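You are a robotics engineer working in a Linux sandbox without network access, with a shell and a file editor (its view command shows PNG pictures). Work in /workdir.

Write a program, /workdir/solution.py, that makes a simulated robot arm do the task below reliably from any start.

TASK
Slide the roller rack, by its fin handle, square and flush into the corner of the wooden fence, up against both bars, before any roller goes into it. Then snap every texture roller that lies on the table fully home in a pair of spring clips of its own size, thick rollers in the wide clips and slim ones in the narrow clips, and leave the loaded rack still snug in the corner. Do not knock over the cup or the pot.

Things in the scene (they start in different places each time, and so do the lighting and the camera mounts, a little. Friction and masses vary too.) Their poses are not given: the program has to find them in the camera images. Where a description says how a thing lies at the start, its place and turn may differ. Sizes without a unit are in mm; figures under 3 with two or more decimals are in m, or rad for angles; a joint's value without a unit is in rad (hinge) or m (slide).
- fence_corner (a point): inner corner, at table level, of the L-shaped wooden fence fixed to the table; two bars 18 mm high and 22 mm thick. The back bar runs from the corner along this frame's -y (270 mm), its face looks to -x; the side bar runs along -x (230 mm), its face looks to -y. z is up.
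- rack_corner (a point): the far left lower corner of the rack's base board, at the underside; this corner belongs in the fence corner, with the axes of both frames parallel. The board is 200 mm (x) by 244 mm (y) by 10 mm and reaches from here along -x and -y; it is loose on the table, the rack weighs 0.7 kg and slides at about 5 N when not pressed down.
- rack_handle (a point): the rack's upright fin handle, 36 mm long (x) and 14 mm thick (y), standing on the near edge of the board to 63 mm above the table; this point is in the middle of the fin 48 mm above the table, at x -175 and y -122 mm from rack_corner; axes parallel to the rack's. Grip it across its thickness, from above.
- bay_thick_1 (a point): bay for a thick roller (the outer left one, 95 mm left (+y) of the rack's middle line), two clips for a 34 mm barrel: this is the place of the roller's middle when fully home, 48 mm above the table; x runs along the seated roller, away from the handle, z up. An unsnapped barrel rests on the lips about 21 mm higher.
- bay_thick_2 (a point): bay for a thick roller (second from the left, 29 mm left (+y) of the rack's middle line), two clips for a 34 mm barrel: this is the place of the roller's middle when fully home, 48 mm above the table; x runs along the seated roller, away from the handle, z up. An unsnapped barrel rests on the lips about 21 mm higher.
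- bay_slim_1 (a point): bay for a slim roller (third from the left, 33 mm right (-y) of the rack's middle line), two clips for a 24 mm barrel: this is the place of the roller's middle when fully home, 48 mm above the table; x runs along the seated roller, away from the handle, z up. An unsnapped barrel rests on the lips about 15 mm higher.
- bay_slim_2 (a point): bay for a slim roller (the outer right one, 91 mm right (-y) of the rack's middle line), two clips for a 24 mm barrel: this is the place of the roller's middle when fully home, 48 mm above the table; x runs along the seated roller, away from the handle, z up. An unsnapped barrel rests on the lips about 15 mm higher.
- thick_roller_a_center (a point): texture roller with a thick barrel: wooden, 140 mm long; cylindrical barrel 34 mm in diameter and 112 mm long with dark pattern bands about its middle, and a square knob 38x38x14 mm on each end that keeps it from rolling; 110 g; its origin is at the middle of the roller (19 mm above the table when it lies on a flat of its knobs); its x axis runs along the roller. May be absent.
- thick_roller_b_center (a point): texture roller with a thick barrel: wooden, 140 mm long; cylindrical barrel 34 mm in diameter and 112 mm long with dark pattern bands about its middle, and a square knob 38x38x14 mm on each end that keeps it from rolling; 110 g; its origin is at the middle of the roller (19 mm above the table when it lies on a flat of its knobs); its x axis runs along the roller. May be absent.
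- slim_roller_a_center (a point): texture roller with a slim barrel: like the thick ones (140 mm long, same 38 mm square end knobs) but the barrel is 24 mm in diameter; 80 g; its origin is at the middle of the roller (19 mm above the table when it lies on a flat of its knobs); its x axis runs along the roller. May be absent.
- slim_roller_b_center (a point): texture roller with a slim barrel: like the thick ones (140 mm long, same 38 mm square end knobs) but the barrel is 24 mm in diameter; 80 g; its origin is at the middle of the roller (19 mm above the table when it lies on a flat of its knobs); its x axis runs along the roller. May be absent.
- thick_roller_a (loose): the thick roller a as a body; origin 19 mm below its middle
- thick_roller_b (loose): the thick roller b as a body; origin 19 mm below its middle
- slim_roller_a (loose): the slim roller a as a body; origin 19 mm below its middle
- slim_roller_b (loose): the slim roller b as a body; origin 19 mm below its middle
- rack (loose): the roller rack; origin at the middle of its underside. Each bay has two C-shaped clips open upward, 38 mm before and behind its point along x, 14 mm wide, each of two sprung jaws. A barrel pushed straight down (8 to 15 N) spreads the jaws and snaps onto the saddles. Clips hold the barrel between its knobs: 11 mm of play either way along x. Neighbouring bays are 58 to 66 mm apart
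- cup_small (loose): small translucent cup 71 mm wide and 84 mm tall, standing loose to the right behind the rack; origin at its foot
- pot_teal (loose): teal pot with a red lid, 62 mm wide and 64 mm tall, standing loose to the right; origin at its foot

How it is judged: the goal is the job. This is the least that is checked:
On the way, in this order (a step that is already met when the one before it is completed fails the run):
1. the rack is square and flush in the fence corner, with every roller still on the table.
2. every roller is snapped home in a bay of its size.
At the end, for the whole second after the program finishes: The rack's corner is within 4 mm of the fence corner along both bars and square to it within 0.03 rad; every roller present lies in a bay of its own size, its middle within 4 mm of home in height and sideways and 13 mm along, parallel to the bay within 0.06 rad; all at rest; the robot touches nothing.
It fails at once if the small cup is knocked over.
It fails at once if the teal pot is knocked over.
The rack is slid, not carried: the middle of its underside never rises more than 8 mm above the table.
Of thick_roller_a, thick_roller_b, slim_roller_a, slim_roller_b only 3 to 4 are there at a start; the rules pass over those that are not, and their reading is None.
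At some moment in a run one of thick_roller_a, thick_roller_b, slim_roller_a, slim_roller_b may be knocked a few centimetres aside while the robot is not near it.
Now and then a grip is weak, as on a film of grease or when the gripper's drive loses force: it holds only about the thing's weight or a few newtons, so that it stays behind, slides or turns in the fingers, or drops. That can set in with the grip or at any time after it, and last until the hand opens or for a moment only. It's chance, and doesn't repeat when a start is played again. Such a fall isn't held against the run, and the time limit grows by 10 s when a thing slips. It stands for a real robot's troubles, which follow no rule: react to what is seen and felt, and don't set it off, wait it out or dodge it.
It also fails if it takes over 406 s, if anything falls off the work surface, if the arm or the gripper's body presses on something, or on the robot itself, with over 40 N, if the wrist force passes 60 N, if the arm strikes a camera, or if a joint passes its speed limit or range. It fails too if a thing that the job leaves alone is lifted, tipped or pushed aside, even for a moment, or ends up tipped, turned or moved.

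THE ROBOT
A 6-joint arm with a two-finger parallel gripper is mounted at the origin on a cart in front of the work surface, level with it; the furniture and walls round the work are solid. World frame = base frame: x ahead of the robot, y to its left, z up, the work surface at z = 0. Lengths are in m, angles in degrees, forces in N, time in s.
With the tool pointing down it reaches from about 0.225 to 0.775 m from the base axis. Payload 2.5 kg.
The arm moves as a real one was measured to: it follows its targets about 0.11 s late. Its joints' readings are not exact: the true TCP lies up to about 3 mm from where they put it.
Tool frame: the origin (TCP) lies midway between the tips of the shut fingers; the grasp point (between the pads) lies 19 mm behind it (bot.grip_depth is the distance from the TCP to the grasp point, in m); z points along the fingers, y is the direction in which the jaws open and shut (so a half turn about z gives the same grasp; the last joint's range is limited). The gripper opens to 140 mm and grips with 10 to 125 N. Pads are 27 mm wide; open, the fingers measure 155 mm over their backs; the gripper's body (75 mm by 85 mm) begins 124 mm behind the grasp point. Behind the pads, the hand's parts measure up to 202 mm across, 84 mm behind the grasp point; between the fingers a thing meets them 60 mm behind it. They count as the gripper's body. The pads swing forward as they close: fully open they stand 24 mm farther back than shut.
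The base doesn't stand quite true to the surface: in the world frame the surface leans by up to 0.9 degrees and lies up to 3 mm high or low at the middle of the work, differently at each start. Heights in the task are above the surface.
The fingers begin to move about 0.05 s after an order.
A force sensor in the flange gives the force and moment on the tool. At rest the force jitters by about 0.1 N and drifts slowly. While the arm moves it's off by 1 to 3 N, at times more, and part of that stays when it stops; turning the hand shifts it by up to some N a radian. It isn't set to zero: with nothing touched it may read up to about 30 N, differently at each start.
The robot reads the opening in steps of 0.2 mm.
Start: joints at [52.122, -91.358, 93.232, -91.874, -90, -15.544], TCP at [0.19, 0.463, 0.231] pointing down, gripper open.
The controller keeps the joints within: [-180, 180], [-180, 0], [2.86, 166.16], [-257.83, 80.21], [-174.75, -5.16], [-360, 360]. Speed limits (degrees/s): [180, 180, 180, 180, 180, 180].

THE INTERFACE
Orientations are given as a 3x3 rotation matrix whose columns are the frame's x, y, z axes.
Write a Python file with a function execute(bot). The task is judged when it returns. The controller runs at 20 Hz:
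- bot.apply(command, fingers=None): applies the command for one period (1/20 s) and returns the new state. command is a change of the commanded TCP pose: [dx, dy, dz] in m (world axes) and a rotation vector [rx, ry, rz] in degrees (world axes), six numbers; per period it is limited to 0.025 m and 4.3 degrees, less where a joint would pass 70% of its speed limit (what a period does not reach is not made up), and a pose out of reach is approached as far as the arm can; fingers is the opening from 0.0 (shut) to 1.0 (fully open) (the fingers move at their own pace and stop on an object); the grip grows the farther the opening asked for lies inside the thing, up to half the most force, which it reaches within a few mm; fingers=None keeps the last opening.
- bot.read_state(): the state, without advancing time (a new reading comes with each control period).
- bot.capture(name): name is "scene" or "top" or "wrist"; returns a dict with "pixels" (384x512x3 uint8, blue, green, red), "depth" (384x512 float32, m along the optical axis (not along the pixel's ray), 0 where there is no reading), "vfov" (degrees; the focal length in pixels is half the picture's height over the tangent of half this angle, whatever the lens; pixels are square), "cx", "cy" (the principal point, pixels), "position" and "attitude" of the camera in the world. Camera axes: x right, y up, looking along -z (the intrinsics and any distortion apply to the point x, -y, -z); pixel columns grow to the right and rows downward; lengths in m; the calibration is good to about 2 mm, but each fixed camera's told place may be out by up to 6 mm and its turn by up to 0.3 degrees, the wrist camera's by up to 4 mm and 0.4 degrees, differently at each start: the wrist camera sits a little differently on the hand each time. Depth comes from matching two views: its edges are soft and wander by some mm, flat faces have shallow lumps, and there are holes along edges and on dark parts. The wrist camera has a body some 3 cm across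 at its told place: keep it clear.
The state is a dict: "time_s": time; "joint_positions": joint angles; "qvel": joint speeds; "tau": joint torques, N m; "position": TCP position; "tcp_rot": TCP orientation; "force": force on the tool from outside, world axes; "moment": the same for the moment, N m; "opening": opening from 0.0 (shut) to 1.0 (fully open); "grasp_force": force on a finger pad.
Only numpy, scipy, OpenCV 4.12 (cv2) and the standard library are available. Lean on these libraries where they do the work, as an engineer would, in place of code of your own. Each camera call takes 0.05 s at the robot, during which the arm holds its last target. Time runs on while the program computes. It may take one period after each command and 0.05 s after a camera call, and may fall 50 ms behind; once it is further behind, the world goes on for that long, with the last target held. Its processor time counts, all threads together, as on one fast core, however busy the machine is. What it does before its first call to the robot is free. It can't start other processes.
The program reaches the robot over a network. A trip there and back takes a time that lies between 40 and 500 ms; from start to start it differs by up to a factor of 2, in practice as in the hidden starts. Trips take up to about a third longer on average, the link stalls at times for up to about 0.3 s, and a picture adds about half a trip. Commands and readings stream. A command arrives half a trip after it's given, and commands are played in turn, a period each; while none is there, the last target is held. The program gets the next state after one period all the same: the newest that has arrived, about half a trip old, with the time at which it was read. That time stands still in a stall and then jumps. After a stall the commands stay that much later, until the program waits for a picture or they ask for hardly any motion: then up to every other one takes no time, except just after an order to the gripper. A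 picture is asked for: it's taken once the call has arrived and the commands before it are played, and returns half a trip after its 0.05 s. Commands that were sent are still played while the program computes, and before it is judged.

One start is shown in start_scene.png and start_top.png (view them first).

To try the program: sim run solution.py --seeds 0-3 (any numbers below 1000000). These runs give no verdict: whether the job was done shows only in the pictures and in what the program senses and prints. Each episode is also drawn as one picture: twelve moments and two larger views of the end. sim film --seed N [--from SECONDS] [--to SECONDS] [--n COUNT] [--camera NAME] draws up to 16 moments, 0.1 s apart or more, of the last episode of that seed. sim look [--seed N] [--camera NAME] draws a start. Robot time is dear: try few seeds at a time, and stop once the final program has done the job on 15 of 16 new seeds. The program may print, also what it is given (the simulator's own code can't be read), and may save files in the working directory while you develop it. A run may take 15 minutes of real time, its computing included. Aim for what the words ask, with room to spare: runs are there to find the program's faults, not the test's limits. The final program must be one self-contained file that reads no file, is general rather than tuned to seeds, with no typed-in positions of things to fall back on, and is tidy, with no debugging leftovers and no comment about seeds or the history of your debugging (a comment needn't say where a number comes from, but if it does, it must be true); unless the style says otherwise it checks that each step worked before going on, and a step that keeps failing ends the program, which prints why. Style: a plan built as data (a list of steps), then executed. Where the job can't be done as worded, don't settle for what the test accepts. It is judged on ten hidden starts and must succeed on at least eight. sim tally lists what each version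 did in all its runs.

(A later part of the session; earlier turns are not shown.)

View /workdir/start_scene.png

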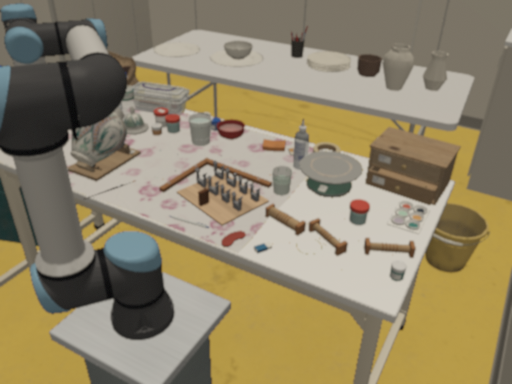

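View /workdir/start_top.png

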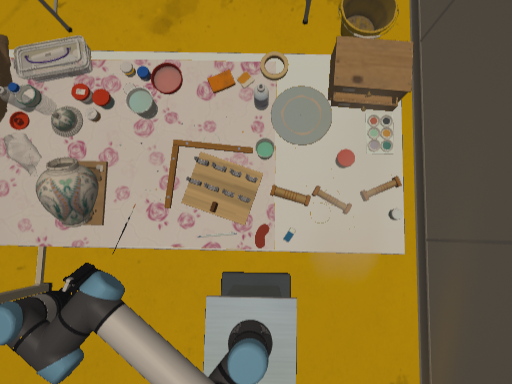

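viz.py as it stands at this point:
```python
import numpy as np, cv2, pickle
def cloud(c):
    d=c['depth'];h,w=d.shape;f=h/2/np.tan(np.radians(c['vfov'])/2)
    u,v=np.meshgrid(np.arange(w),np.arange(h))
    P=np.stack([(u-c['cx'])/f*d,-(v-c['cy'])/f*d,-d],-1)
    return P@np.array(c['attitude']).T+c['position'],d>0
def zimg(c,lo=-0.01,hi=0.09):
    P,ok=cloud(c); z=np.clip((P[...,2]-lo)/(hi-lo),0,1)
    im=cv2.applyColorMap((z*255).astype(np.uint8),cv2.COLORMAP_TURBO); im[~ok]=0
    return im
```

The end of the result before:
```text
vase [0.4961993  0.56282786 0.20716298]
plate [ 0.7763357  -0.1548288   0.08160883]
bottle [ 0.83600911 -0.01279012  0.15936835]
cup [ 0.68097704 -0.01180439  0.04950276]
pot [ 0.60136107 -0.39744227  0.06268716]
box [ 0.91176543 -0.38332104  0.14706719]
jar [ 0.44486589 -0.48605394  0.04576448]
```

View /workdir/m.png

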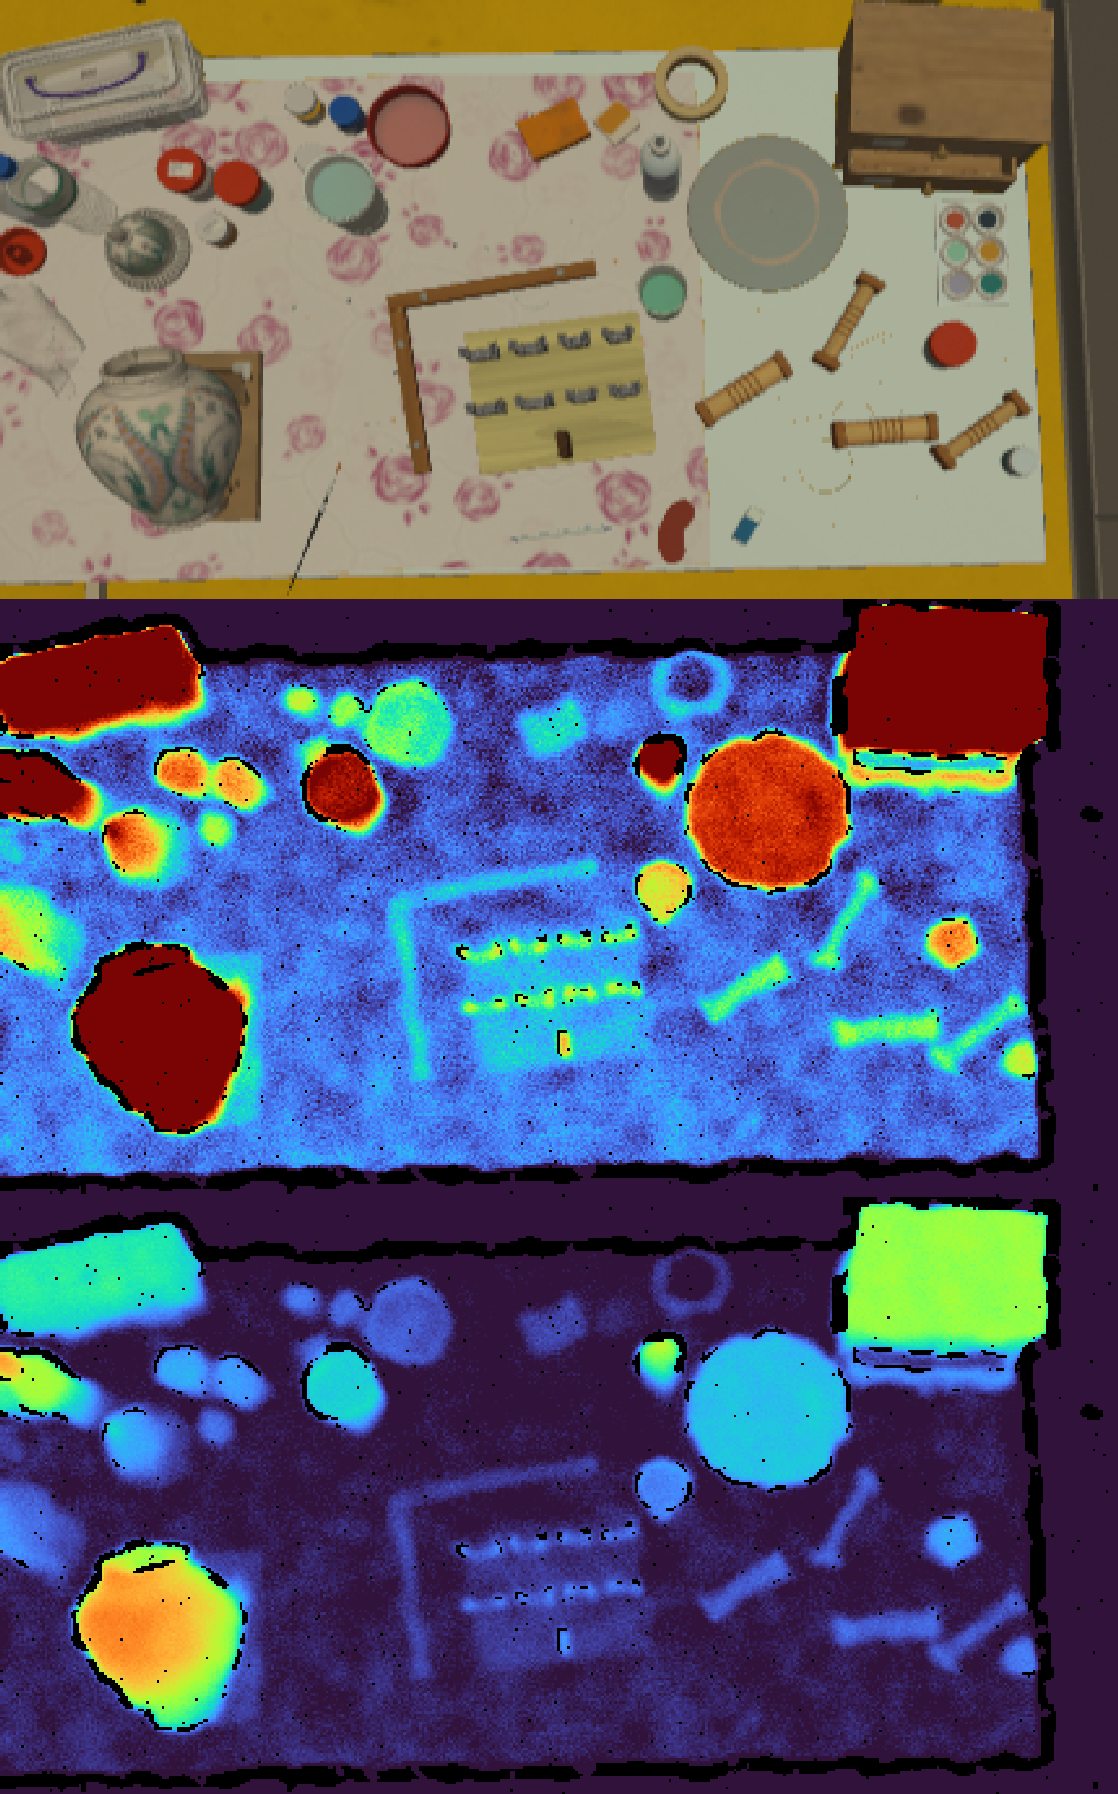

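```bash
cd /workdir; cat > probe1.py <<'E'
import numpy as np, pickle
from scipy.spatial.transform import Rotation as Rot
def down(y):
    c,s=np.cos(y),np.sin(y); return np.array([[c,s,0],[s,-c,0],[0,0,-1.]])
def execute(bot):
    np.set_printoptions(precision=4,suppress=True,linewidth=200)
    s=bot.read_state(); cur=[np.array(s['position']),np.array(s['tcp_rot'])]
    L=[];D=[]
    def step(d,f=None):
        s=bot.apply(d,f); L.append((cur[0].copy(),s)); return s
    def move(p,yaw,v=0.25,f=None):
        p=np.array(p);p0=cur[0].copy();rv=Rot.from_matrix(down(np.radians(yaw))@cur[1].T).as_rotvec(degrees=True)
        n=int(max(np.linalg.norm(p-p0)/v,np.linalg.norm(rv)/50,0.2)*1.57*20)+1
        u=(1-np.cos(np.linspace(0,np.pi,n+1)))/2
        for k in np.diff(u):
            cur[0]=cur[0]+(p-p0)*k
            step(np.r_[(p-p0)*k,rv*k],f)
        cur[1]=down(np.radians(yaw))
    def wait(n,f=None):
        for _ in range(n): s=step(np.zeros(6),f)
        return s
    def look(n='wrist'):
        wait(8); c=bot.capture(n); s=wait(1); D.append((c,s)); print(s['time_s'],cur[0],s['position'],s['joint_positions'],s['force'],s['opening'])
    look('top')
    move([0.35,0.2,0.28],30)
    move([0.53,0.17,0.26],0);look()
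    move([0.50,0.12,0.12],0);look()
    wait(20,0.0);look()
    wait(20,0.3);look()
    move([0.53,0.17,0.26],90,f=1.0);look()
    move([0.53,0.17,0.26],179);look()
    move([0.53,0.0,0.26],90)
    move([0.48,-0.25,0.26],0);look()
    move([0.48,-0.32,0.12],-88);look()
    move([0.40,-0.2,0.12],-45,f=0.0);look()
    move([0.40,-0.2,0.015],-45);s=wait(15);f0=s['force']
    for i in range(60):
        move(cur[0]-[0,0,0.0005],-45);s=wait(8)
        print(cur[0][2].round(4),s['position'],s['force']-f0)
        if s['force'][2]-f0[2]>22:break
    look()
    move([0.40,-0.2,0.12],-45)
    pickle.dump((D,L),open('data/p1.pkl','wb'))
E
sim run probe1.py --seeds 1
python3 -c "
from viz import *
D,L=pickle.load(open('data/p1.pkl','rb'))
a=[np.hstack([c['pixels'],zimg(c)]) for c,s in D[1:]]
cv2.imwrite('m.png',np.vstack([np.hstack(a[i:i+2]) for i in range(0,10,2)]))
"
```

View /workdir/m.png

```text
seed 1: ran (55.14 s)
  peaks (forces smoothed over 0.04 s; joint_speed as a share of its limit): {'wrist_N': 32.01, 'joint_speed': 0.27}
  printed:
    0.8167 [0.19   0.4625 0.2312] [0.19   0.4625 0.2312] [ 52.1217 -91.3588  93.2317 -91.8731 -90.0002 -15.5441] [ 1.0884 -8.9872 -4.0657] 0.9995571428571428
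    4.9333 [0.53 0.17 0.26] [0.53 0.17 0.26] [  3.853  -83.4238  80.6956 -87.2713 -89.9995   3.853 ] [-6.5929 -9.5225 -4.2233] 0.9995571428571428
    6.825 [0.5  0.12 0.12] [0.5  0.12 0.12] [  -1.6102  -86.713   105.0665 -108.3537  -89.9995   -1.6109] [-6.0694 -9.05   -3.3536] 0.9995571428571428
    8.7417 [0.5  0.12 0.12] [0.5  0.12 0.12] [  -1.6096  -86.7123  105.0665 -108.3543  -90.0009   -1.6102] [-6.0629 -9.1426 -3.5301] 0.0
    10.6917 [0.5  0.12 0.12] [0.5  0.12 0.12] [  -1.6096  -86.7123  105.0665 -108.353   -89.9995   -1.6102] [-6.0889 -9.1141 -3.6043] 0.29998571428571424
    14.475 [0.53 0.17 0.26] [0.53 0.17 0.26] [  3.853  -83.4245  80.6956 -87.2706 -89.9995 -86.1479] [ 3.1031 -6.5991 -4.6137] 0.9995571428571428
    18.175 [0.53 0.17 0.26] [0.53 0.17 0.26] [   3.8523  -83.4245   80.6963  -87.2713  -89.9995 -175.1477] [ 0.8131  2.5929 -4.3169] 0.9995571428571428
    24.825 [ 0.48 -0.25  0.26] [ 0.48 -0.25  0.26] [-41.847  -85.5841  83.08   -87.4962 -90.0002 -41.8484] [-6.1747 -8.5918 -3.8695] 0.9995571428571428
    28.625 [ 0.48 -0.32  0.12] [ 0.48 -0.32  0.12] [ -47.1212  -78.2658   95.3645 -107.0989  -89.9995   40.8782] [-7.8519 -0.3155 -4.0319] 0.9995571428571428
    30.9083 [ 0.4  -0.2   0.12] [ 0.4  -0.2   0.12] [ -44.0004  -96.2115  114.2893 -108.0773  -89.9995    0.999 ] [-8.1411 -4.5182 -4.0413] 0.0
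    0.0145 [ 0.4    -0.2     0.0145] [-0.643  -0.3742  0.0993]
    0.014 [ 0.4    -0.2     0.0141] [-0.3149 -0.1071  0.0363]
    0.0135 [ 0.4    -0.2     0.0135] [-0.5452 -0.066   0.6074]
    0.013 [ 0.4   -0.2    0.013] [-0.1836 -0.2773  0.3182]
    0.0125 [ 0.4    -0.2     0.0125] [-0.6219 -0.4393  0.5503]
    0.012 [ 0.4   -0.2    0.012] [-0.6468 -0.5173  0.3848]
    0.0115 [ 0.4    -0.2     0.0115] [ 0.108  -0.6434  0.4173]
    0.011 [ 0.4   -0.2    0.011] [ 0.3982 -0.7623  0.3423]
    0.0105 [ 0.4    -0.2     0.0108] [ 0.2511 -0.5898 -0.0657]
    0.01 [ 0.4  -0.2   0.01] [ 0.3284 -0.1307 -0.1992]
    0.0095 [ 0.4    -0.2     0.0096] [-0.0488 -0.02    0.232 ]
    0.009 [ 0.4   -0.2    0.009] [0.339  0.4065 0.7806]
    0.0085 [ 0.4    -0.2     0.0085] [-0.0029  0.3527  0.7333]
    0.008 [ 0.4    -0.2     0.0081] [-0.5114 -0.1441 -0.2515]
    0.0075 [ 0.4    -0.2     0.0075] [-0.0347  0.1382 -0.1151]
    0.007 [ 0.4   -0.2    0.007] [ 0.1957 -0.2927 -0.4081]
    0.0065 [ 0.4    -0.2     0.0065] [ 0.0411 -0.2124 -0.387 ]
    0.006 [ 0.4   -0.2    0.006] [-0.3205 -0.6987 -0.3195]
    0.0055 [ 0.4    -0.2     0.0055] [-0.1073 -0.8509  0.1854]
    0.005 [ 0.4   -0.2    0.005] [-0.3052 -0.7881 -0.3246]
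    0.0045 [ 0.4    -0.2     0.0046] [ 0.269  -0.3225  0.0853]
    0.004 [ 0.4   -0.2    0.004] [ 0.2123 -0.0928  0.2736]
    0.0035 [ 0.4    -0.2     0.0035] [ 0.1535 -1.0055  0.4846]
    0.003 [ 0.4    -0.2     0.0031] [-0.6952 -0.1725  2.969 ]
    0.0025 [ 0.4    -0.2001  0.0029] [-4.871   3.8953 16.144 ]
    0.002 [ 0.4001 -0.2001  0.0028] [-9.844   8.0772 30.0183]
    52.6167 [ 0.4   -0.2    0.002] [ 0.4001 -0.2001  0.0028] [ -43.988   -87.6577  125.5988 -127.9921  -90.0188    0.9997] [-19.0779   3.0084  26.3086] 0.0
seed 1 drawn, picture: /workdir/pics/film_2_1.png
1 run
```

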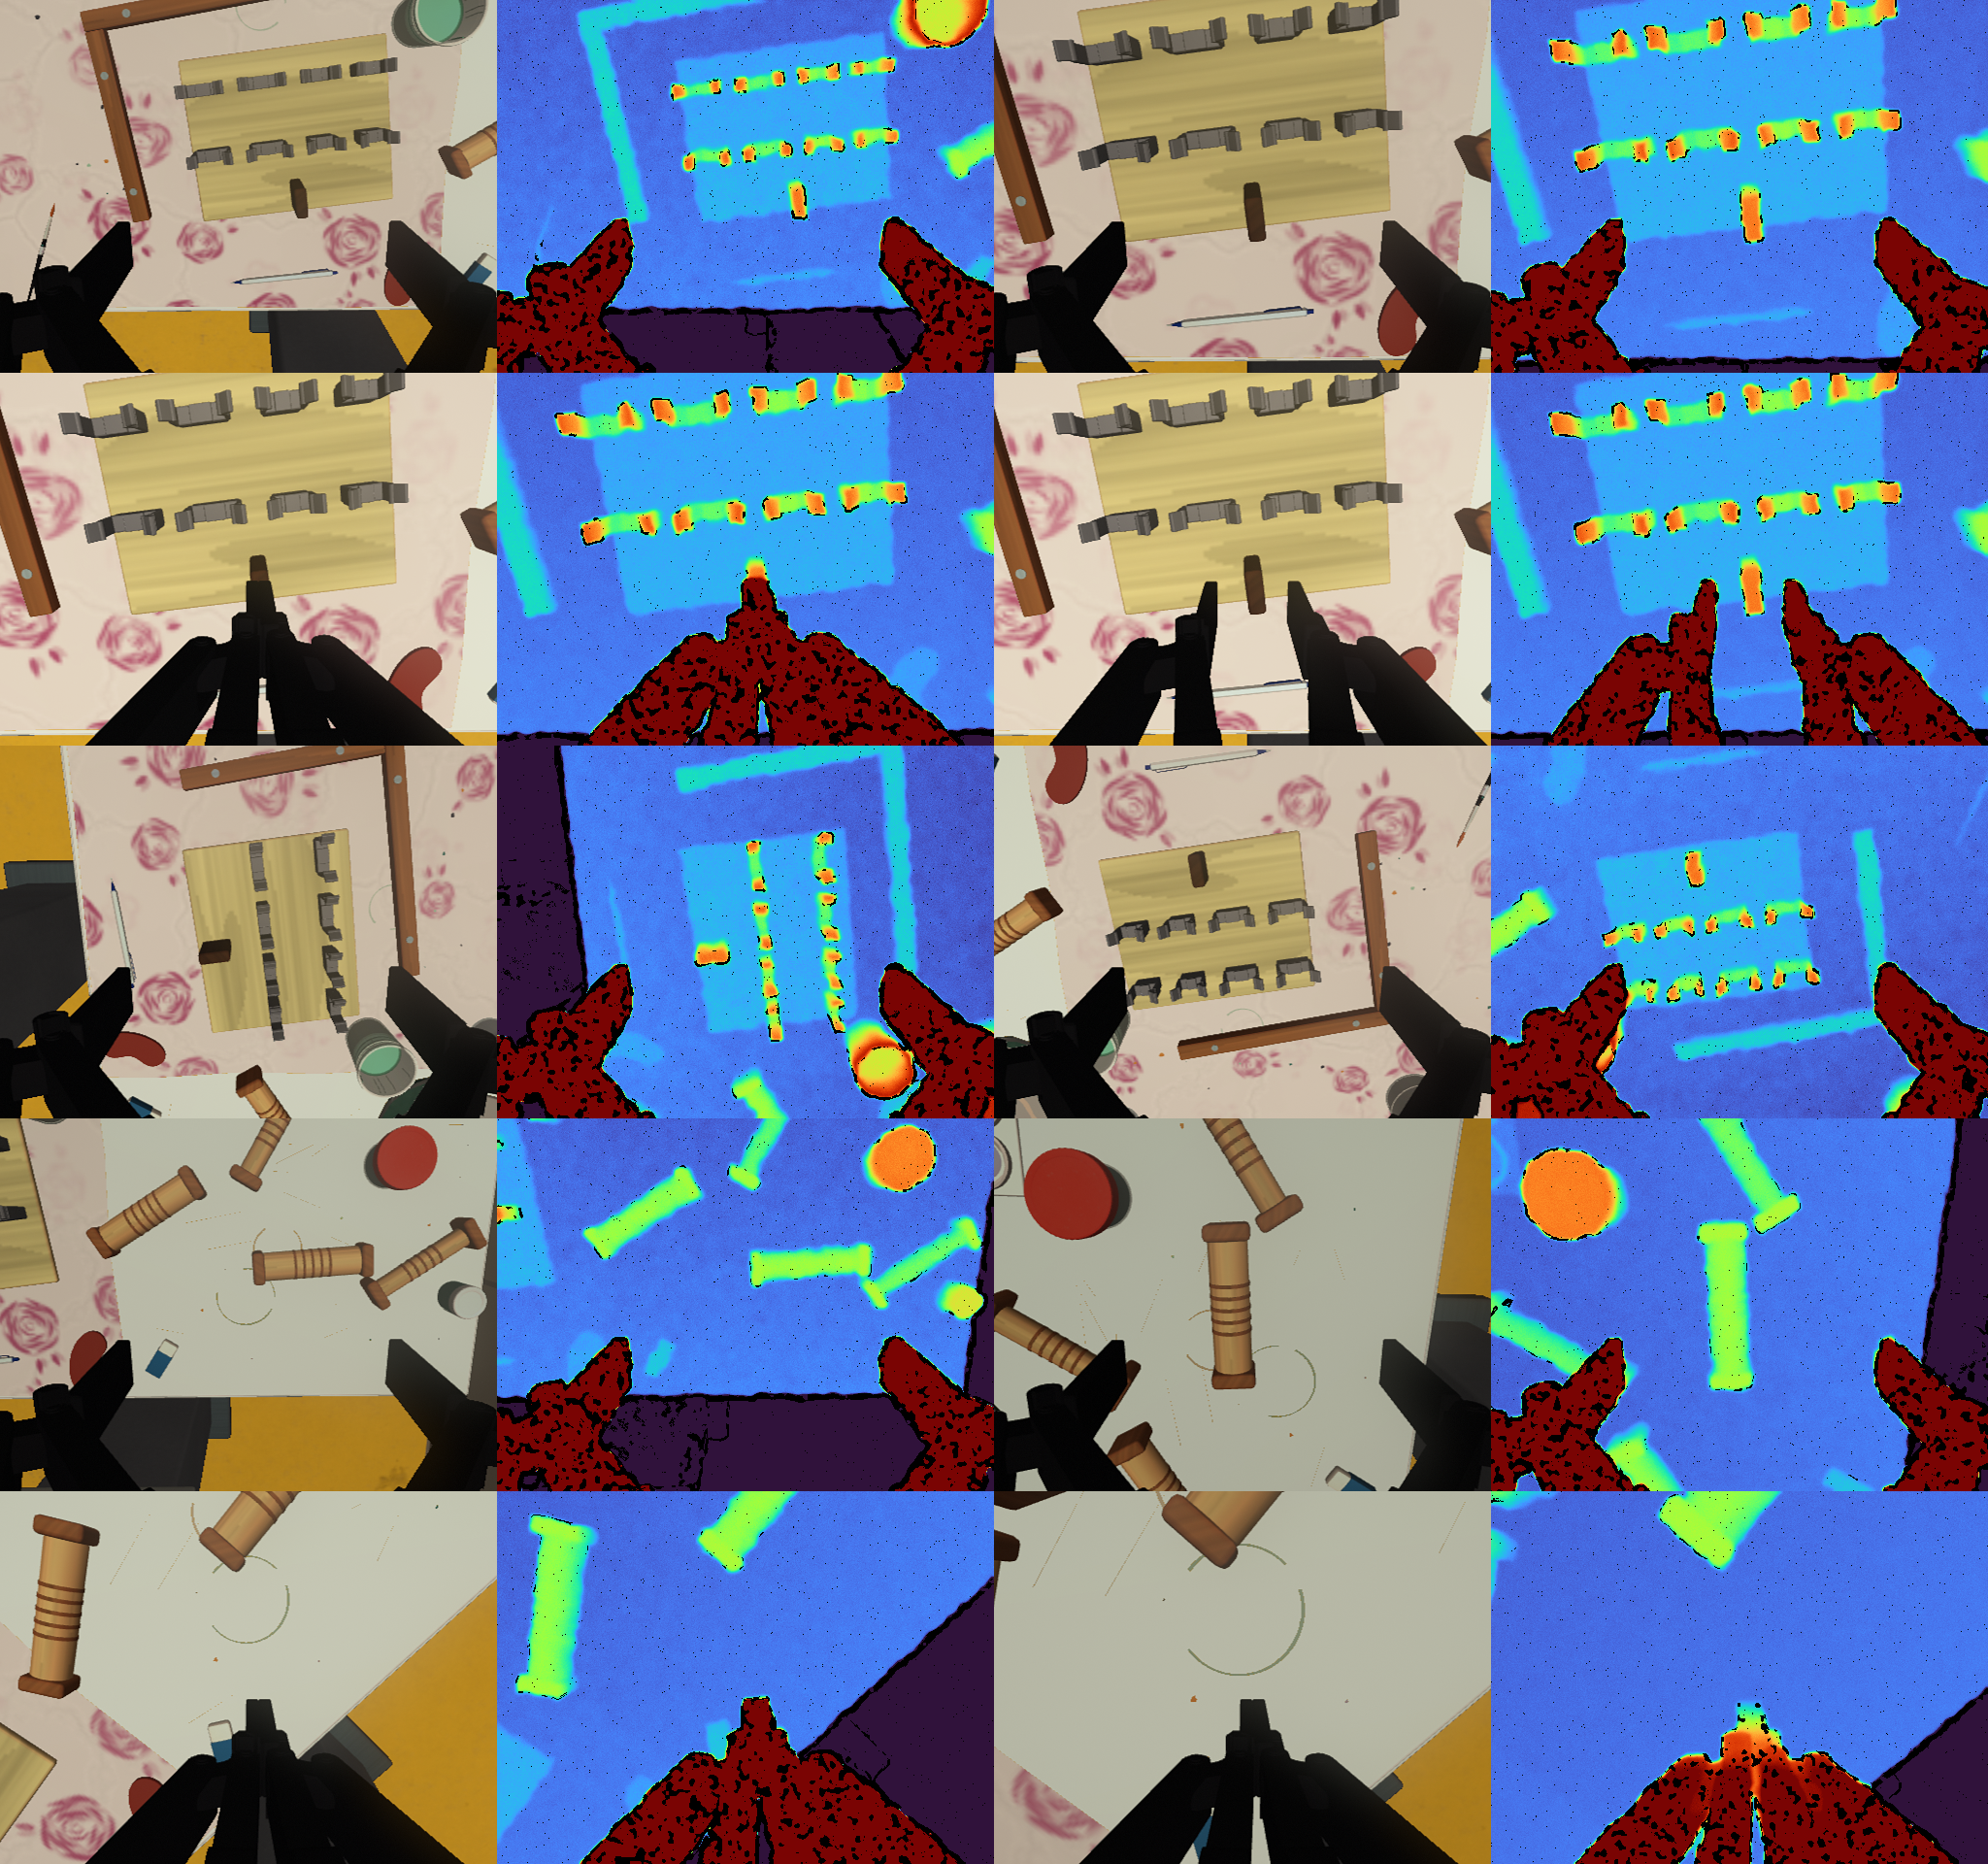

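```bash
cd /workdir; cat > an1.py <<'E'
from viz import *
np.set_printoptions(precision=4,suppress=True,linewidth=200)
D,L=pickle.load(open('data/p1.pkl','rb'))
def plane(P):
    m=np.abs(P[:,2])<0.015
    for t in(0.006,0.004,0.003,0.002):
        A=np.c_[P[m,:2]-[0.5,0],np.ones(m.sum())];k=np.linalg.lstsq(A,P[m,2],rcond=None)[0]
        r=P[:,2]-np.c_[P[:,:2]-[0.5,0],np.ones(len(P))]@k;m=np.abs(r)<t
    return k,r[m].std()
def ortho(c,k,h,x0=0.38,x1=0.72,y0=-0.03,y1=0.35,res=0.0006):
    X,Y=np.meshgrid(np.arange(x1,x0,-res),np.arange(y1,y0,-res),indexing='ij')
    Q=(np.stack([X,Y,k[0]*(X-.5)+k[1]*Y+k[2]+h],-1)-c['position'])@c['attitude']
    f=192/np.tan(np.radians(c['vfov'])/2)
    return cv2.remap(c['pixels'],(c['cx']+f*Q[...,0]/-Q[...,2]).astype('f4'),(c['cy']-f*Q[...,1]/-Q[...,2]).astype('f4'),cv2.INTER_LINEAR)
K=[]
for c,s in D:
    P,ok=cloud(c);k,sd=plane(P[ok]);K.append(k);print(k,sd, s['tcp_rot'].T@(c['position']-s['position']))
o=[ortho(D[i][0],K[i],0.01) for i in (1,2,5,6)]
cv2.imwrite('m.png',np.vstack([np.hstack(o[:2]+[o[0]//2+o[1]//2]),np.hstack(o[2:]+[o[0]//2+o[3]//2])]))
for cmd,s in L[8:30]: print(cmd,s['time_s'],s['position'],s['force'])
t=np.array([s['time_s'] for _,s in L]);op=np.array([s['opening'] for _,s in L])
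i=np.argmax(op<0.99);print(t[i-3:i+25],op[i-3:i+25])
E
python3 an1.py
```

View /workdir/m.png

```text
[-0.0112  0.002   0.0034] 0.0011369185355596168 [-0.3662  0.3915 -1.132 ]
[-0.0133 -0.0001  0.004 ] 0.0008858635598242499 [ 0.0808 -0.0087 -0.2237]
[0.0262 0.0054 0.0075] 0.0011422082968487843 [ 0.0808 -0.0087 -0.2237]
[0.03   0.0035 0.0074] 0.0011258666898377085 [ 0.0808 -0.0087 -0.2237]
[0.0292 0.0041 0.0074] 0.001130521577102736 [ 0.0808 -0.0087 -0.2237]
[-0.0131 -0.0047  0.0048] 0.0008874948867737854 [ 0.0808 -0.0087 -0.2237]
[-0.0084 -0.0045  0.0047] 0.0008880077965517249 [ 0.0808 -0.0087 -0.2237]
[-0.015   0.0001  0.0038] 0.000878917660907748 [ 0.0808 -0.0087 -0.2237]
[-0.0102 -0.0011  0.0032] 0.0007610500042402887 [ 0.0808 -0.0087 -0.2237]
[-0.0137  0.0017  0.0037] 0.000766090609154776 [ 0.0808 -0.0087 -0.2237]
[-0.0136  0.0012  0.0029] 0.0006765008871452116 [ 0.0808 -0.0087 -0.2237]
[0.19   0.4625 0.2312] 0.8167 [0.19   0.4625 0.2312] [ 1.0884 -8.9872 -4.0657]
[0.1902 0.4621 0.2313] 0.8333 [0.19   0.4625 0.2312] [ 1.176  -9.059  -3.7991]
[0.191  0.4609 0.2315] 0.85 [0.19   0.4625 0.2312] [ 1.1521 -9.1239 -3.7018]
[0.1922 0.4589 0.2319] 0.9 [0.19   0.4625 0.2312] [ 1.2183 -9.2836 -4.0239]
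[0.1939 0.4561 0.2324] 0.95 [0.19   0.4625 0.2312] [ 1.3012 -9.3486 -4.0425]
[0.1961 0.4525 0.2331] 1.0333 [0.19   0.4625 0.2312] [ 1.2036 -9.2429 -3.9368]
[0.1987 0.4482 0.2339] 1.075 [0.19   0.4625 0.2312] [ 1.3432 -8.9534 -3.9147]
[0.2018 0.4432 0.2348] 1.125 [0.19   0.4625 0.2312] [ 1.4173 -8.9837 -4.0636]
[0.2053 0.4374 0.2359] 1.175 [0.1901 0.4623 0.2312] [ 0.8713 -8.3764 -4.033 ]
[0.2092 0.4311 0.237 ] 1.2667 [0.191  0.4607 0.2315] [ 1.2933 -8.9618 -3.3948]
[0.2134 0.4241 0.2383] 1.3083 [0.1917 0.4596 0.2317] [ 0.9999 -7.822  -2.9829]
[0.218  0.4165 0.2398] 1.3083 [0.1917 0.4596 0.2317] [ 0.9999 -7.822  -2.9829]
[0.223  0.4084 0.2413] 1.325 [0.1921 0.459  0.2318] [ 0.9712 -7.8837 -3.4259]
[0.2282 0.3998 0.2429] 1.375 [0.1935 0.4567 0.2322] [ 0.9596 -8.0637 -3.5501]
[0.2337 0.3908 0.2445] 1.425 [0.1954 0.4535 0.2328] [ 1.651  -7.7711 -4.4268]
[0.2394 0.3815 0.2463] 1.55 [0.2021 0.4426 0.2349] [ 2.2476 -9.475  -3.7374]
[0.2453 0.3718 0.2481] 1.6 [0.2046 0.4387 0.2357] [ 0.3955 -7.8482 -4.8889]
[0.2513 0.3619 0.2499] 1.65 [0.2076 0.4337 0.2366] [ 0.1203 -7.6943 -4.2811]
[0.2575 0.3518 0.2518] 1.7167 [0.2127 0.4253 0.2381] [ 0.0384 -8.7679 -4.2241]
[0.2637 0.3415 0.2537] 1.7667 [0.2172 0.418  0.2395] [ 0.0148 -8.4462 -4.4493]
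[0.27   0.3313 0.2556] 1.7917 [0.2196 0.4142 0.2402] [-0.8314 -7.8159 -3.9095]
[0.2763 0.321  0.2575] 1.8083 [0.2212 0.4115 0.2407] [-0.2073 -8.0643 -3.7824]
[7.0667 7.1167 7.1667 7.2167 7.2667 7.325  7.375  7.4167 7.4667 7.5167 7.5917 7.6417 7.675  7.725  7.775  7.8417 7.8917 7.9333 7.9833 8.0167 8.0667 8.1167 8.1917 8.2417 8.7417 8.7917 8.8417 8.9083] [0.9996 0.9996 0.9996 0.9711 0.8845 0.7814 0.6913 0.6178 0.5276 0.4387 0.3047 0.2158 0.1553 0.0664 0.0036 0.     0.     0.     0.     0.     0.     0.     0.     0.     0.     0.     0.     0.    ]
```

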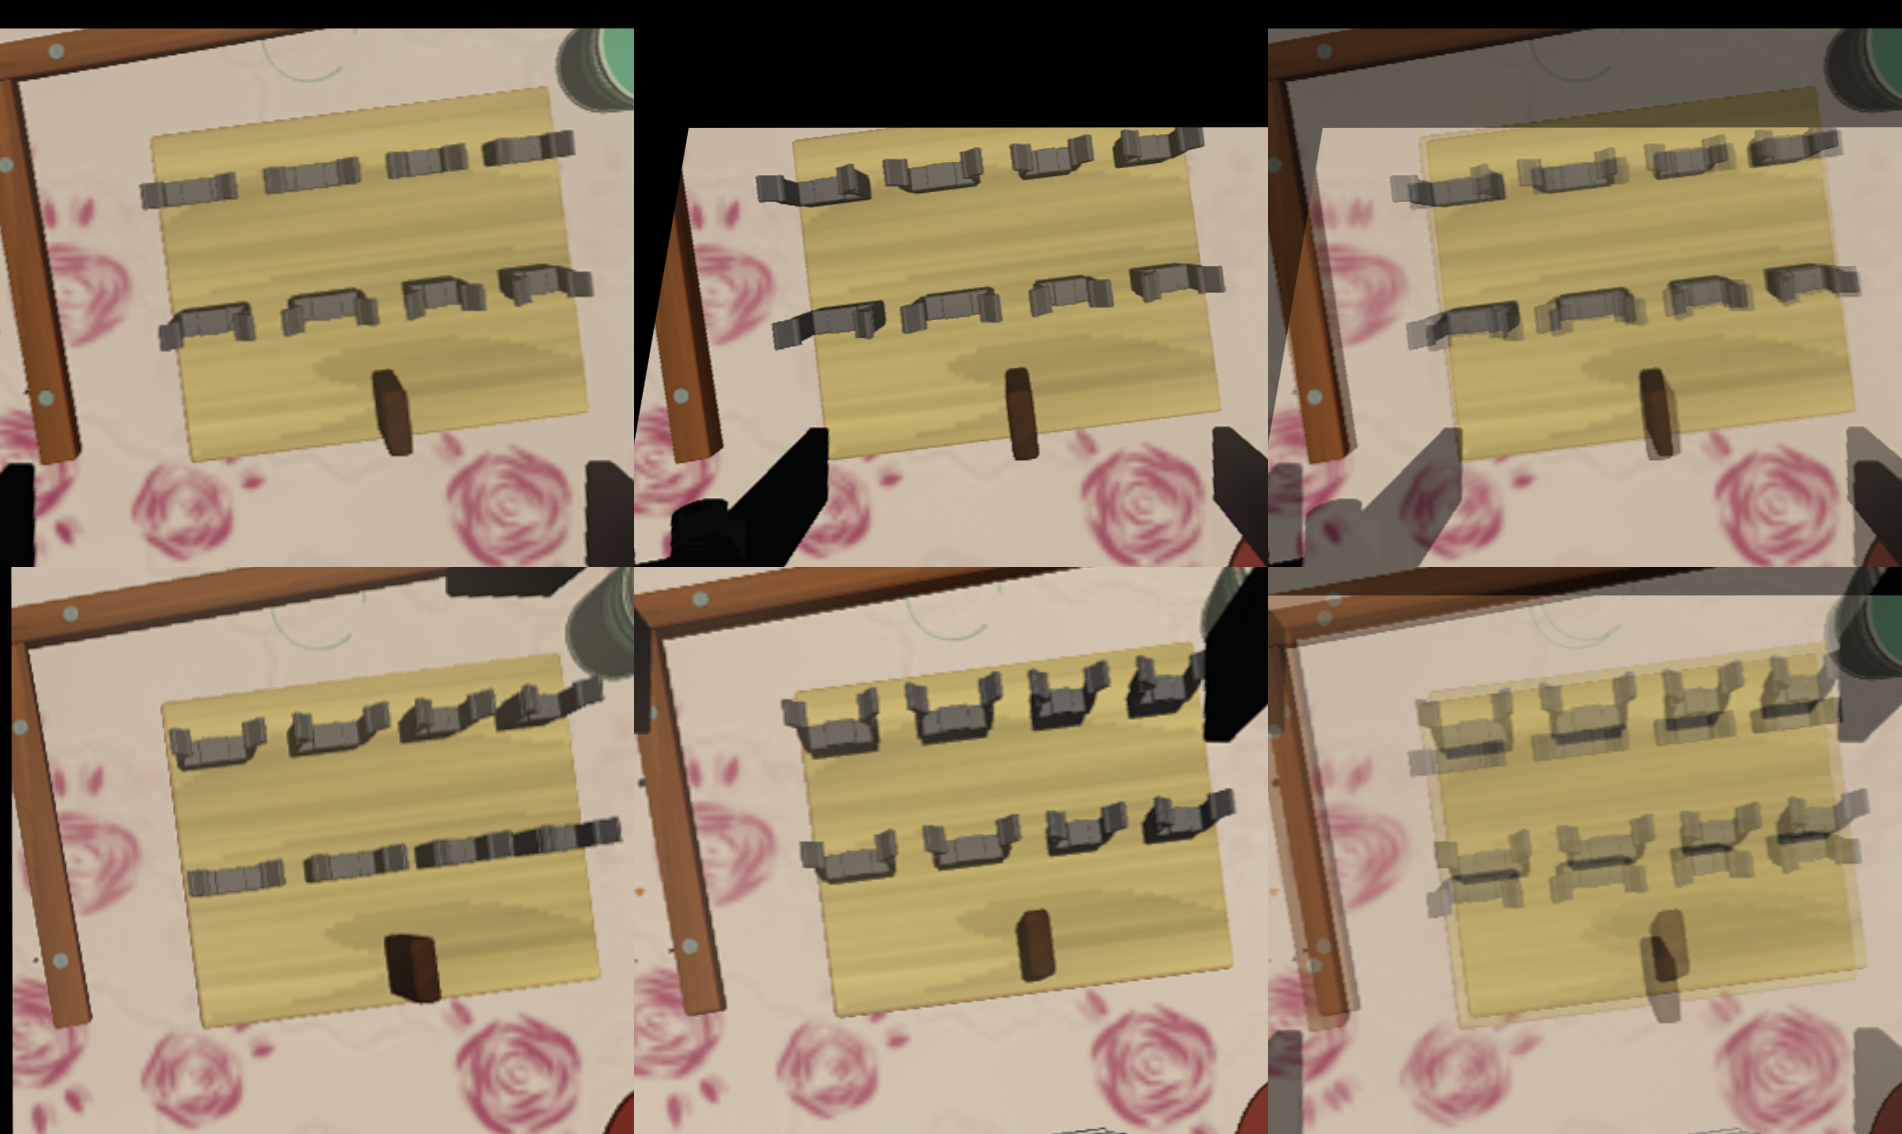

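```bash
cd /workdir; cat > an2.py <<'E'
from viz import *
np.set_printoptions(precision=1,suppress=True,linewidth=200)
D,L=pickle.load(open('data/p1.pkl','rb'))
ims=[]
for i in (3,4,2):
    c,s=D[i];P,ok=cloud(c);T=((P[ok]-s['position'])@s['tcp_rot'])*1000
    T=T[(T[:,2]<15)]
    im=np.full((560,900,3),255,np.uint8)
    for g in range(-120,121,20): cv2.line(im,(450+int(g*3.5),0),(450+int(g*3.5),560),(200,200,200));cv2.line(im,(0,480-int(g*3.5)),(900,480-int(g*3.5)),(200,200,200))
    for x,y,z in T:
        cv2.circle(im,(int(450+y*3.5),int(480+z*3.5)),0,(int(np.clip(x*8,0,255)),0,int(np.clip(255-x*8,0,255))))
    ims.append(im)
    for z in range(0,130,10):
        m=(-T[:,2]>z)&(-T[:,2]<z+10)
        if m.sum()>20: print(i,z,np.percentile(T[m,1],[1,99]),np.percentile(T[m,0],[1,50,99]))
# rack profile
c,s=D[2];P,ok=cloud(c);P=P[ok];P[:,2]-=0.0037-0.0133*(P[:,0]-.5)
m=(P[:,2]>0.045)&(P[:,2]<0.085)
print(np.percentile(P[m,2]*1000,[10,50,90,99]))
a=np.radians(7.2);R=np.array([[np.cos(a),-np.sin(a)],[np.sin(a),np.cos(a)]])
Q=(P[:,:2]-[.5,.12])@R*1000
im=np.full((560,900,3),255,np.uint8)
for g in range(-120,121,20): cv2.line(im,(450+int(g*3.2),0),(450+int(g*3.2),560),(200,200,200));cv2.line(im,(0,480-int(g*3.2)),(900,480-int(g*3.2)),(200,200,200))
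for (x,y),z in zip(Q,P[:,2]*1000):
    if x>-40 and x<70: cv2.circle(im,(int(450-y*3.2),int(480-z*3.2)),0,(0,0,255) if x>20 else (255,0,0))
ims.append(im)
print(np.histogram(Q[m,0],bins=np.arange(-60,140,4)))
cv2.imwrite('m.png',np.vstack([np.hstack(ims[:2]),np.hstack(ims[2:])]))
E
python3 an2.py; for s in $(seq 7 22); do sim look --seed $s --camera top; done | tail -16 | awk '{print $2}' > l.txt; python3 -c "
import cv2,numpy as np
ims=[cv2.resize(cv2.imread(l.strip())[70:265,140:420],None,fx=1.75,fy=1.75) for l in open('l.txt')]
cv2.imwrite('m2.png',np.vstack([np.hstack(ims[i:i+4]) for i in range(0,16,4)]))"
```

View /workdir/m.png

View /workdir/m2.png

```text
3 0 [-48.   59.7] [-96.1   8.5  10.2]
3 10 [-70.9  56.4] [-76.7   9.3  10.3]
3 20 [-82.1  27.5] [-75.2   9.7  10.5]
3 30 [-43.7  39.2] [-70.4   9.9  10.6]
3 40 [-51.6  64.8] [-54.1   9.5  10.6]
3 50 [-38.9  49.3] [-39.1   9.3  12.3]
3 60 [-46.8  40.7] [-42.1   5.8  15.1]
3 70 [-36.2  37.5] [-31.1   8.3  15.4]
3 80 [-34.2  33.1] [-22.4   3.9   9.9]
3 90 [-42.8  38.5] [-21.2   7.9   9.6]
3 100 [-41.1  39.8] [-16.3   7.6   9.4]
3 110 [-44.8  41.2] [-11.5   7.8   9.5]
3 120 [-47.8  43.7] [-4.1  8.2  9.7]
4 0 [-49.4  92.6] [-82.    1.8   9.5]
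4 10 [-46.2  32.3] [-70.6   6.8   9.9]
4 20 [-32.2  69.8] [-66.4   6.1   9.9]
4 30 [-46.6  66.8] [-44.2   6.5  10.1]
4 40 [-52.6  60.8] [-50.5   4.6   9.9]
4 50 [-57.3  67.1] [-46.6   4.7  10.8]
4 60 [-56.7  65.5] [-43.1   4.3  14.7]
4 70 [-58.4  54.6] [-32.8   8.5  15.3]
4 80 [-54.1  53.5] [-23.5   2.5   9.8]
4 90 [-59.5  56.6] [-21.    8.2   9.6]
4 100 [-57.   54.1] [-16.1   7.7   9.5]
4 110 [-56.9  53.9] [-11.2   8.    9.5]
4 120 [-58.3  54.4] [-4.   8.3  9.9]
2 0 [-120.3  110.3] [-83.3 -17.6   3.6]
2 10 [-151.    95.7] [-94.4  -6.1   6.8]
2 20 [-109.3  107.9] [-52.3  -1.4   9.9]
2 30 [-88.8  93.4] [-39.   -0.   10.6]
2 40 [-91.3  86.2] [-32.3   0.4  10.9]
2 50 [-96.3  90.6] [-21.    1.4  10.9]
2 60 [-108.9   82.2] [-41.2  -0.3  10.4]
2 70 [-101.7   91.3] [-32.4   2.6  10.7]
2 80 [-100.1   86.6] [-29.2   4.7  12.4]
2 90 [-96.8  83.2] [-23.7   9.1  16.1]
2 100 [-93.3  79. ] [-16.6   4.6   9.6]
2 110 [-87.8  69.8] [-10.8   8.1   9.5]
2 120 [-81.8  61.6] [-4.3  8.4  9.8]
[49.6 60.1 64.8 67.3]
(array([  4,   4,   4,   6,   4,  27,  48,  83,  82,  85,  91,  96,  96,  97, 164,   5,   0,   0,   0,   0,   0,   0,   0,  84, 463, 770, 839, 430,   0,   0,   0,   0,   0,   0,   0,   0,   0,   0,
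         0,   0,   0,   0,  28, 980, 935, 861, 339,  27,   0]), array([-60, -56, -52, -48, -44, -40, -36, -32, -28, -24, -20, -16, -12,  -8,  -4,   0,   4,   8,  12,  16,  20,  24,  28,  32,  36,  40,  44,  48,  52,  56,  60,  64,  68,  72,  76,  80,  84,  88,
        92,  96, 100, 104, 108, 112, 116, 120, 124, 128, 132, 136]))
```

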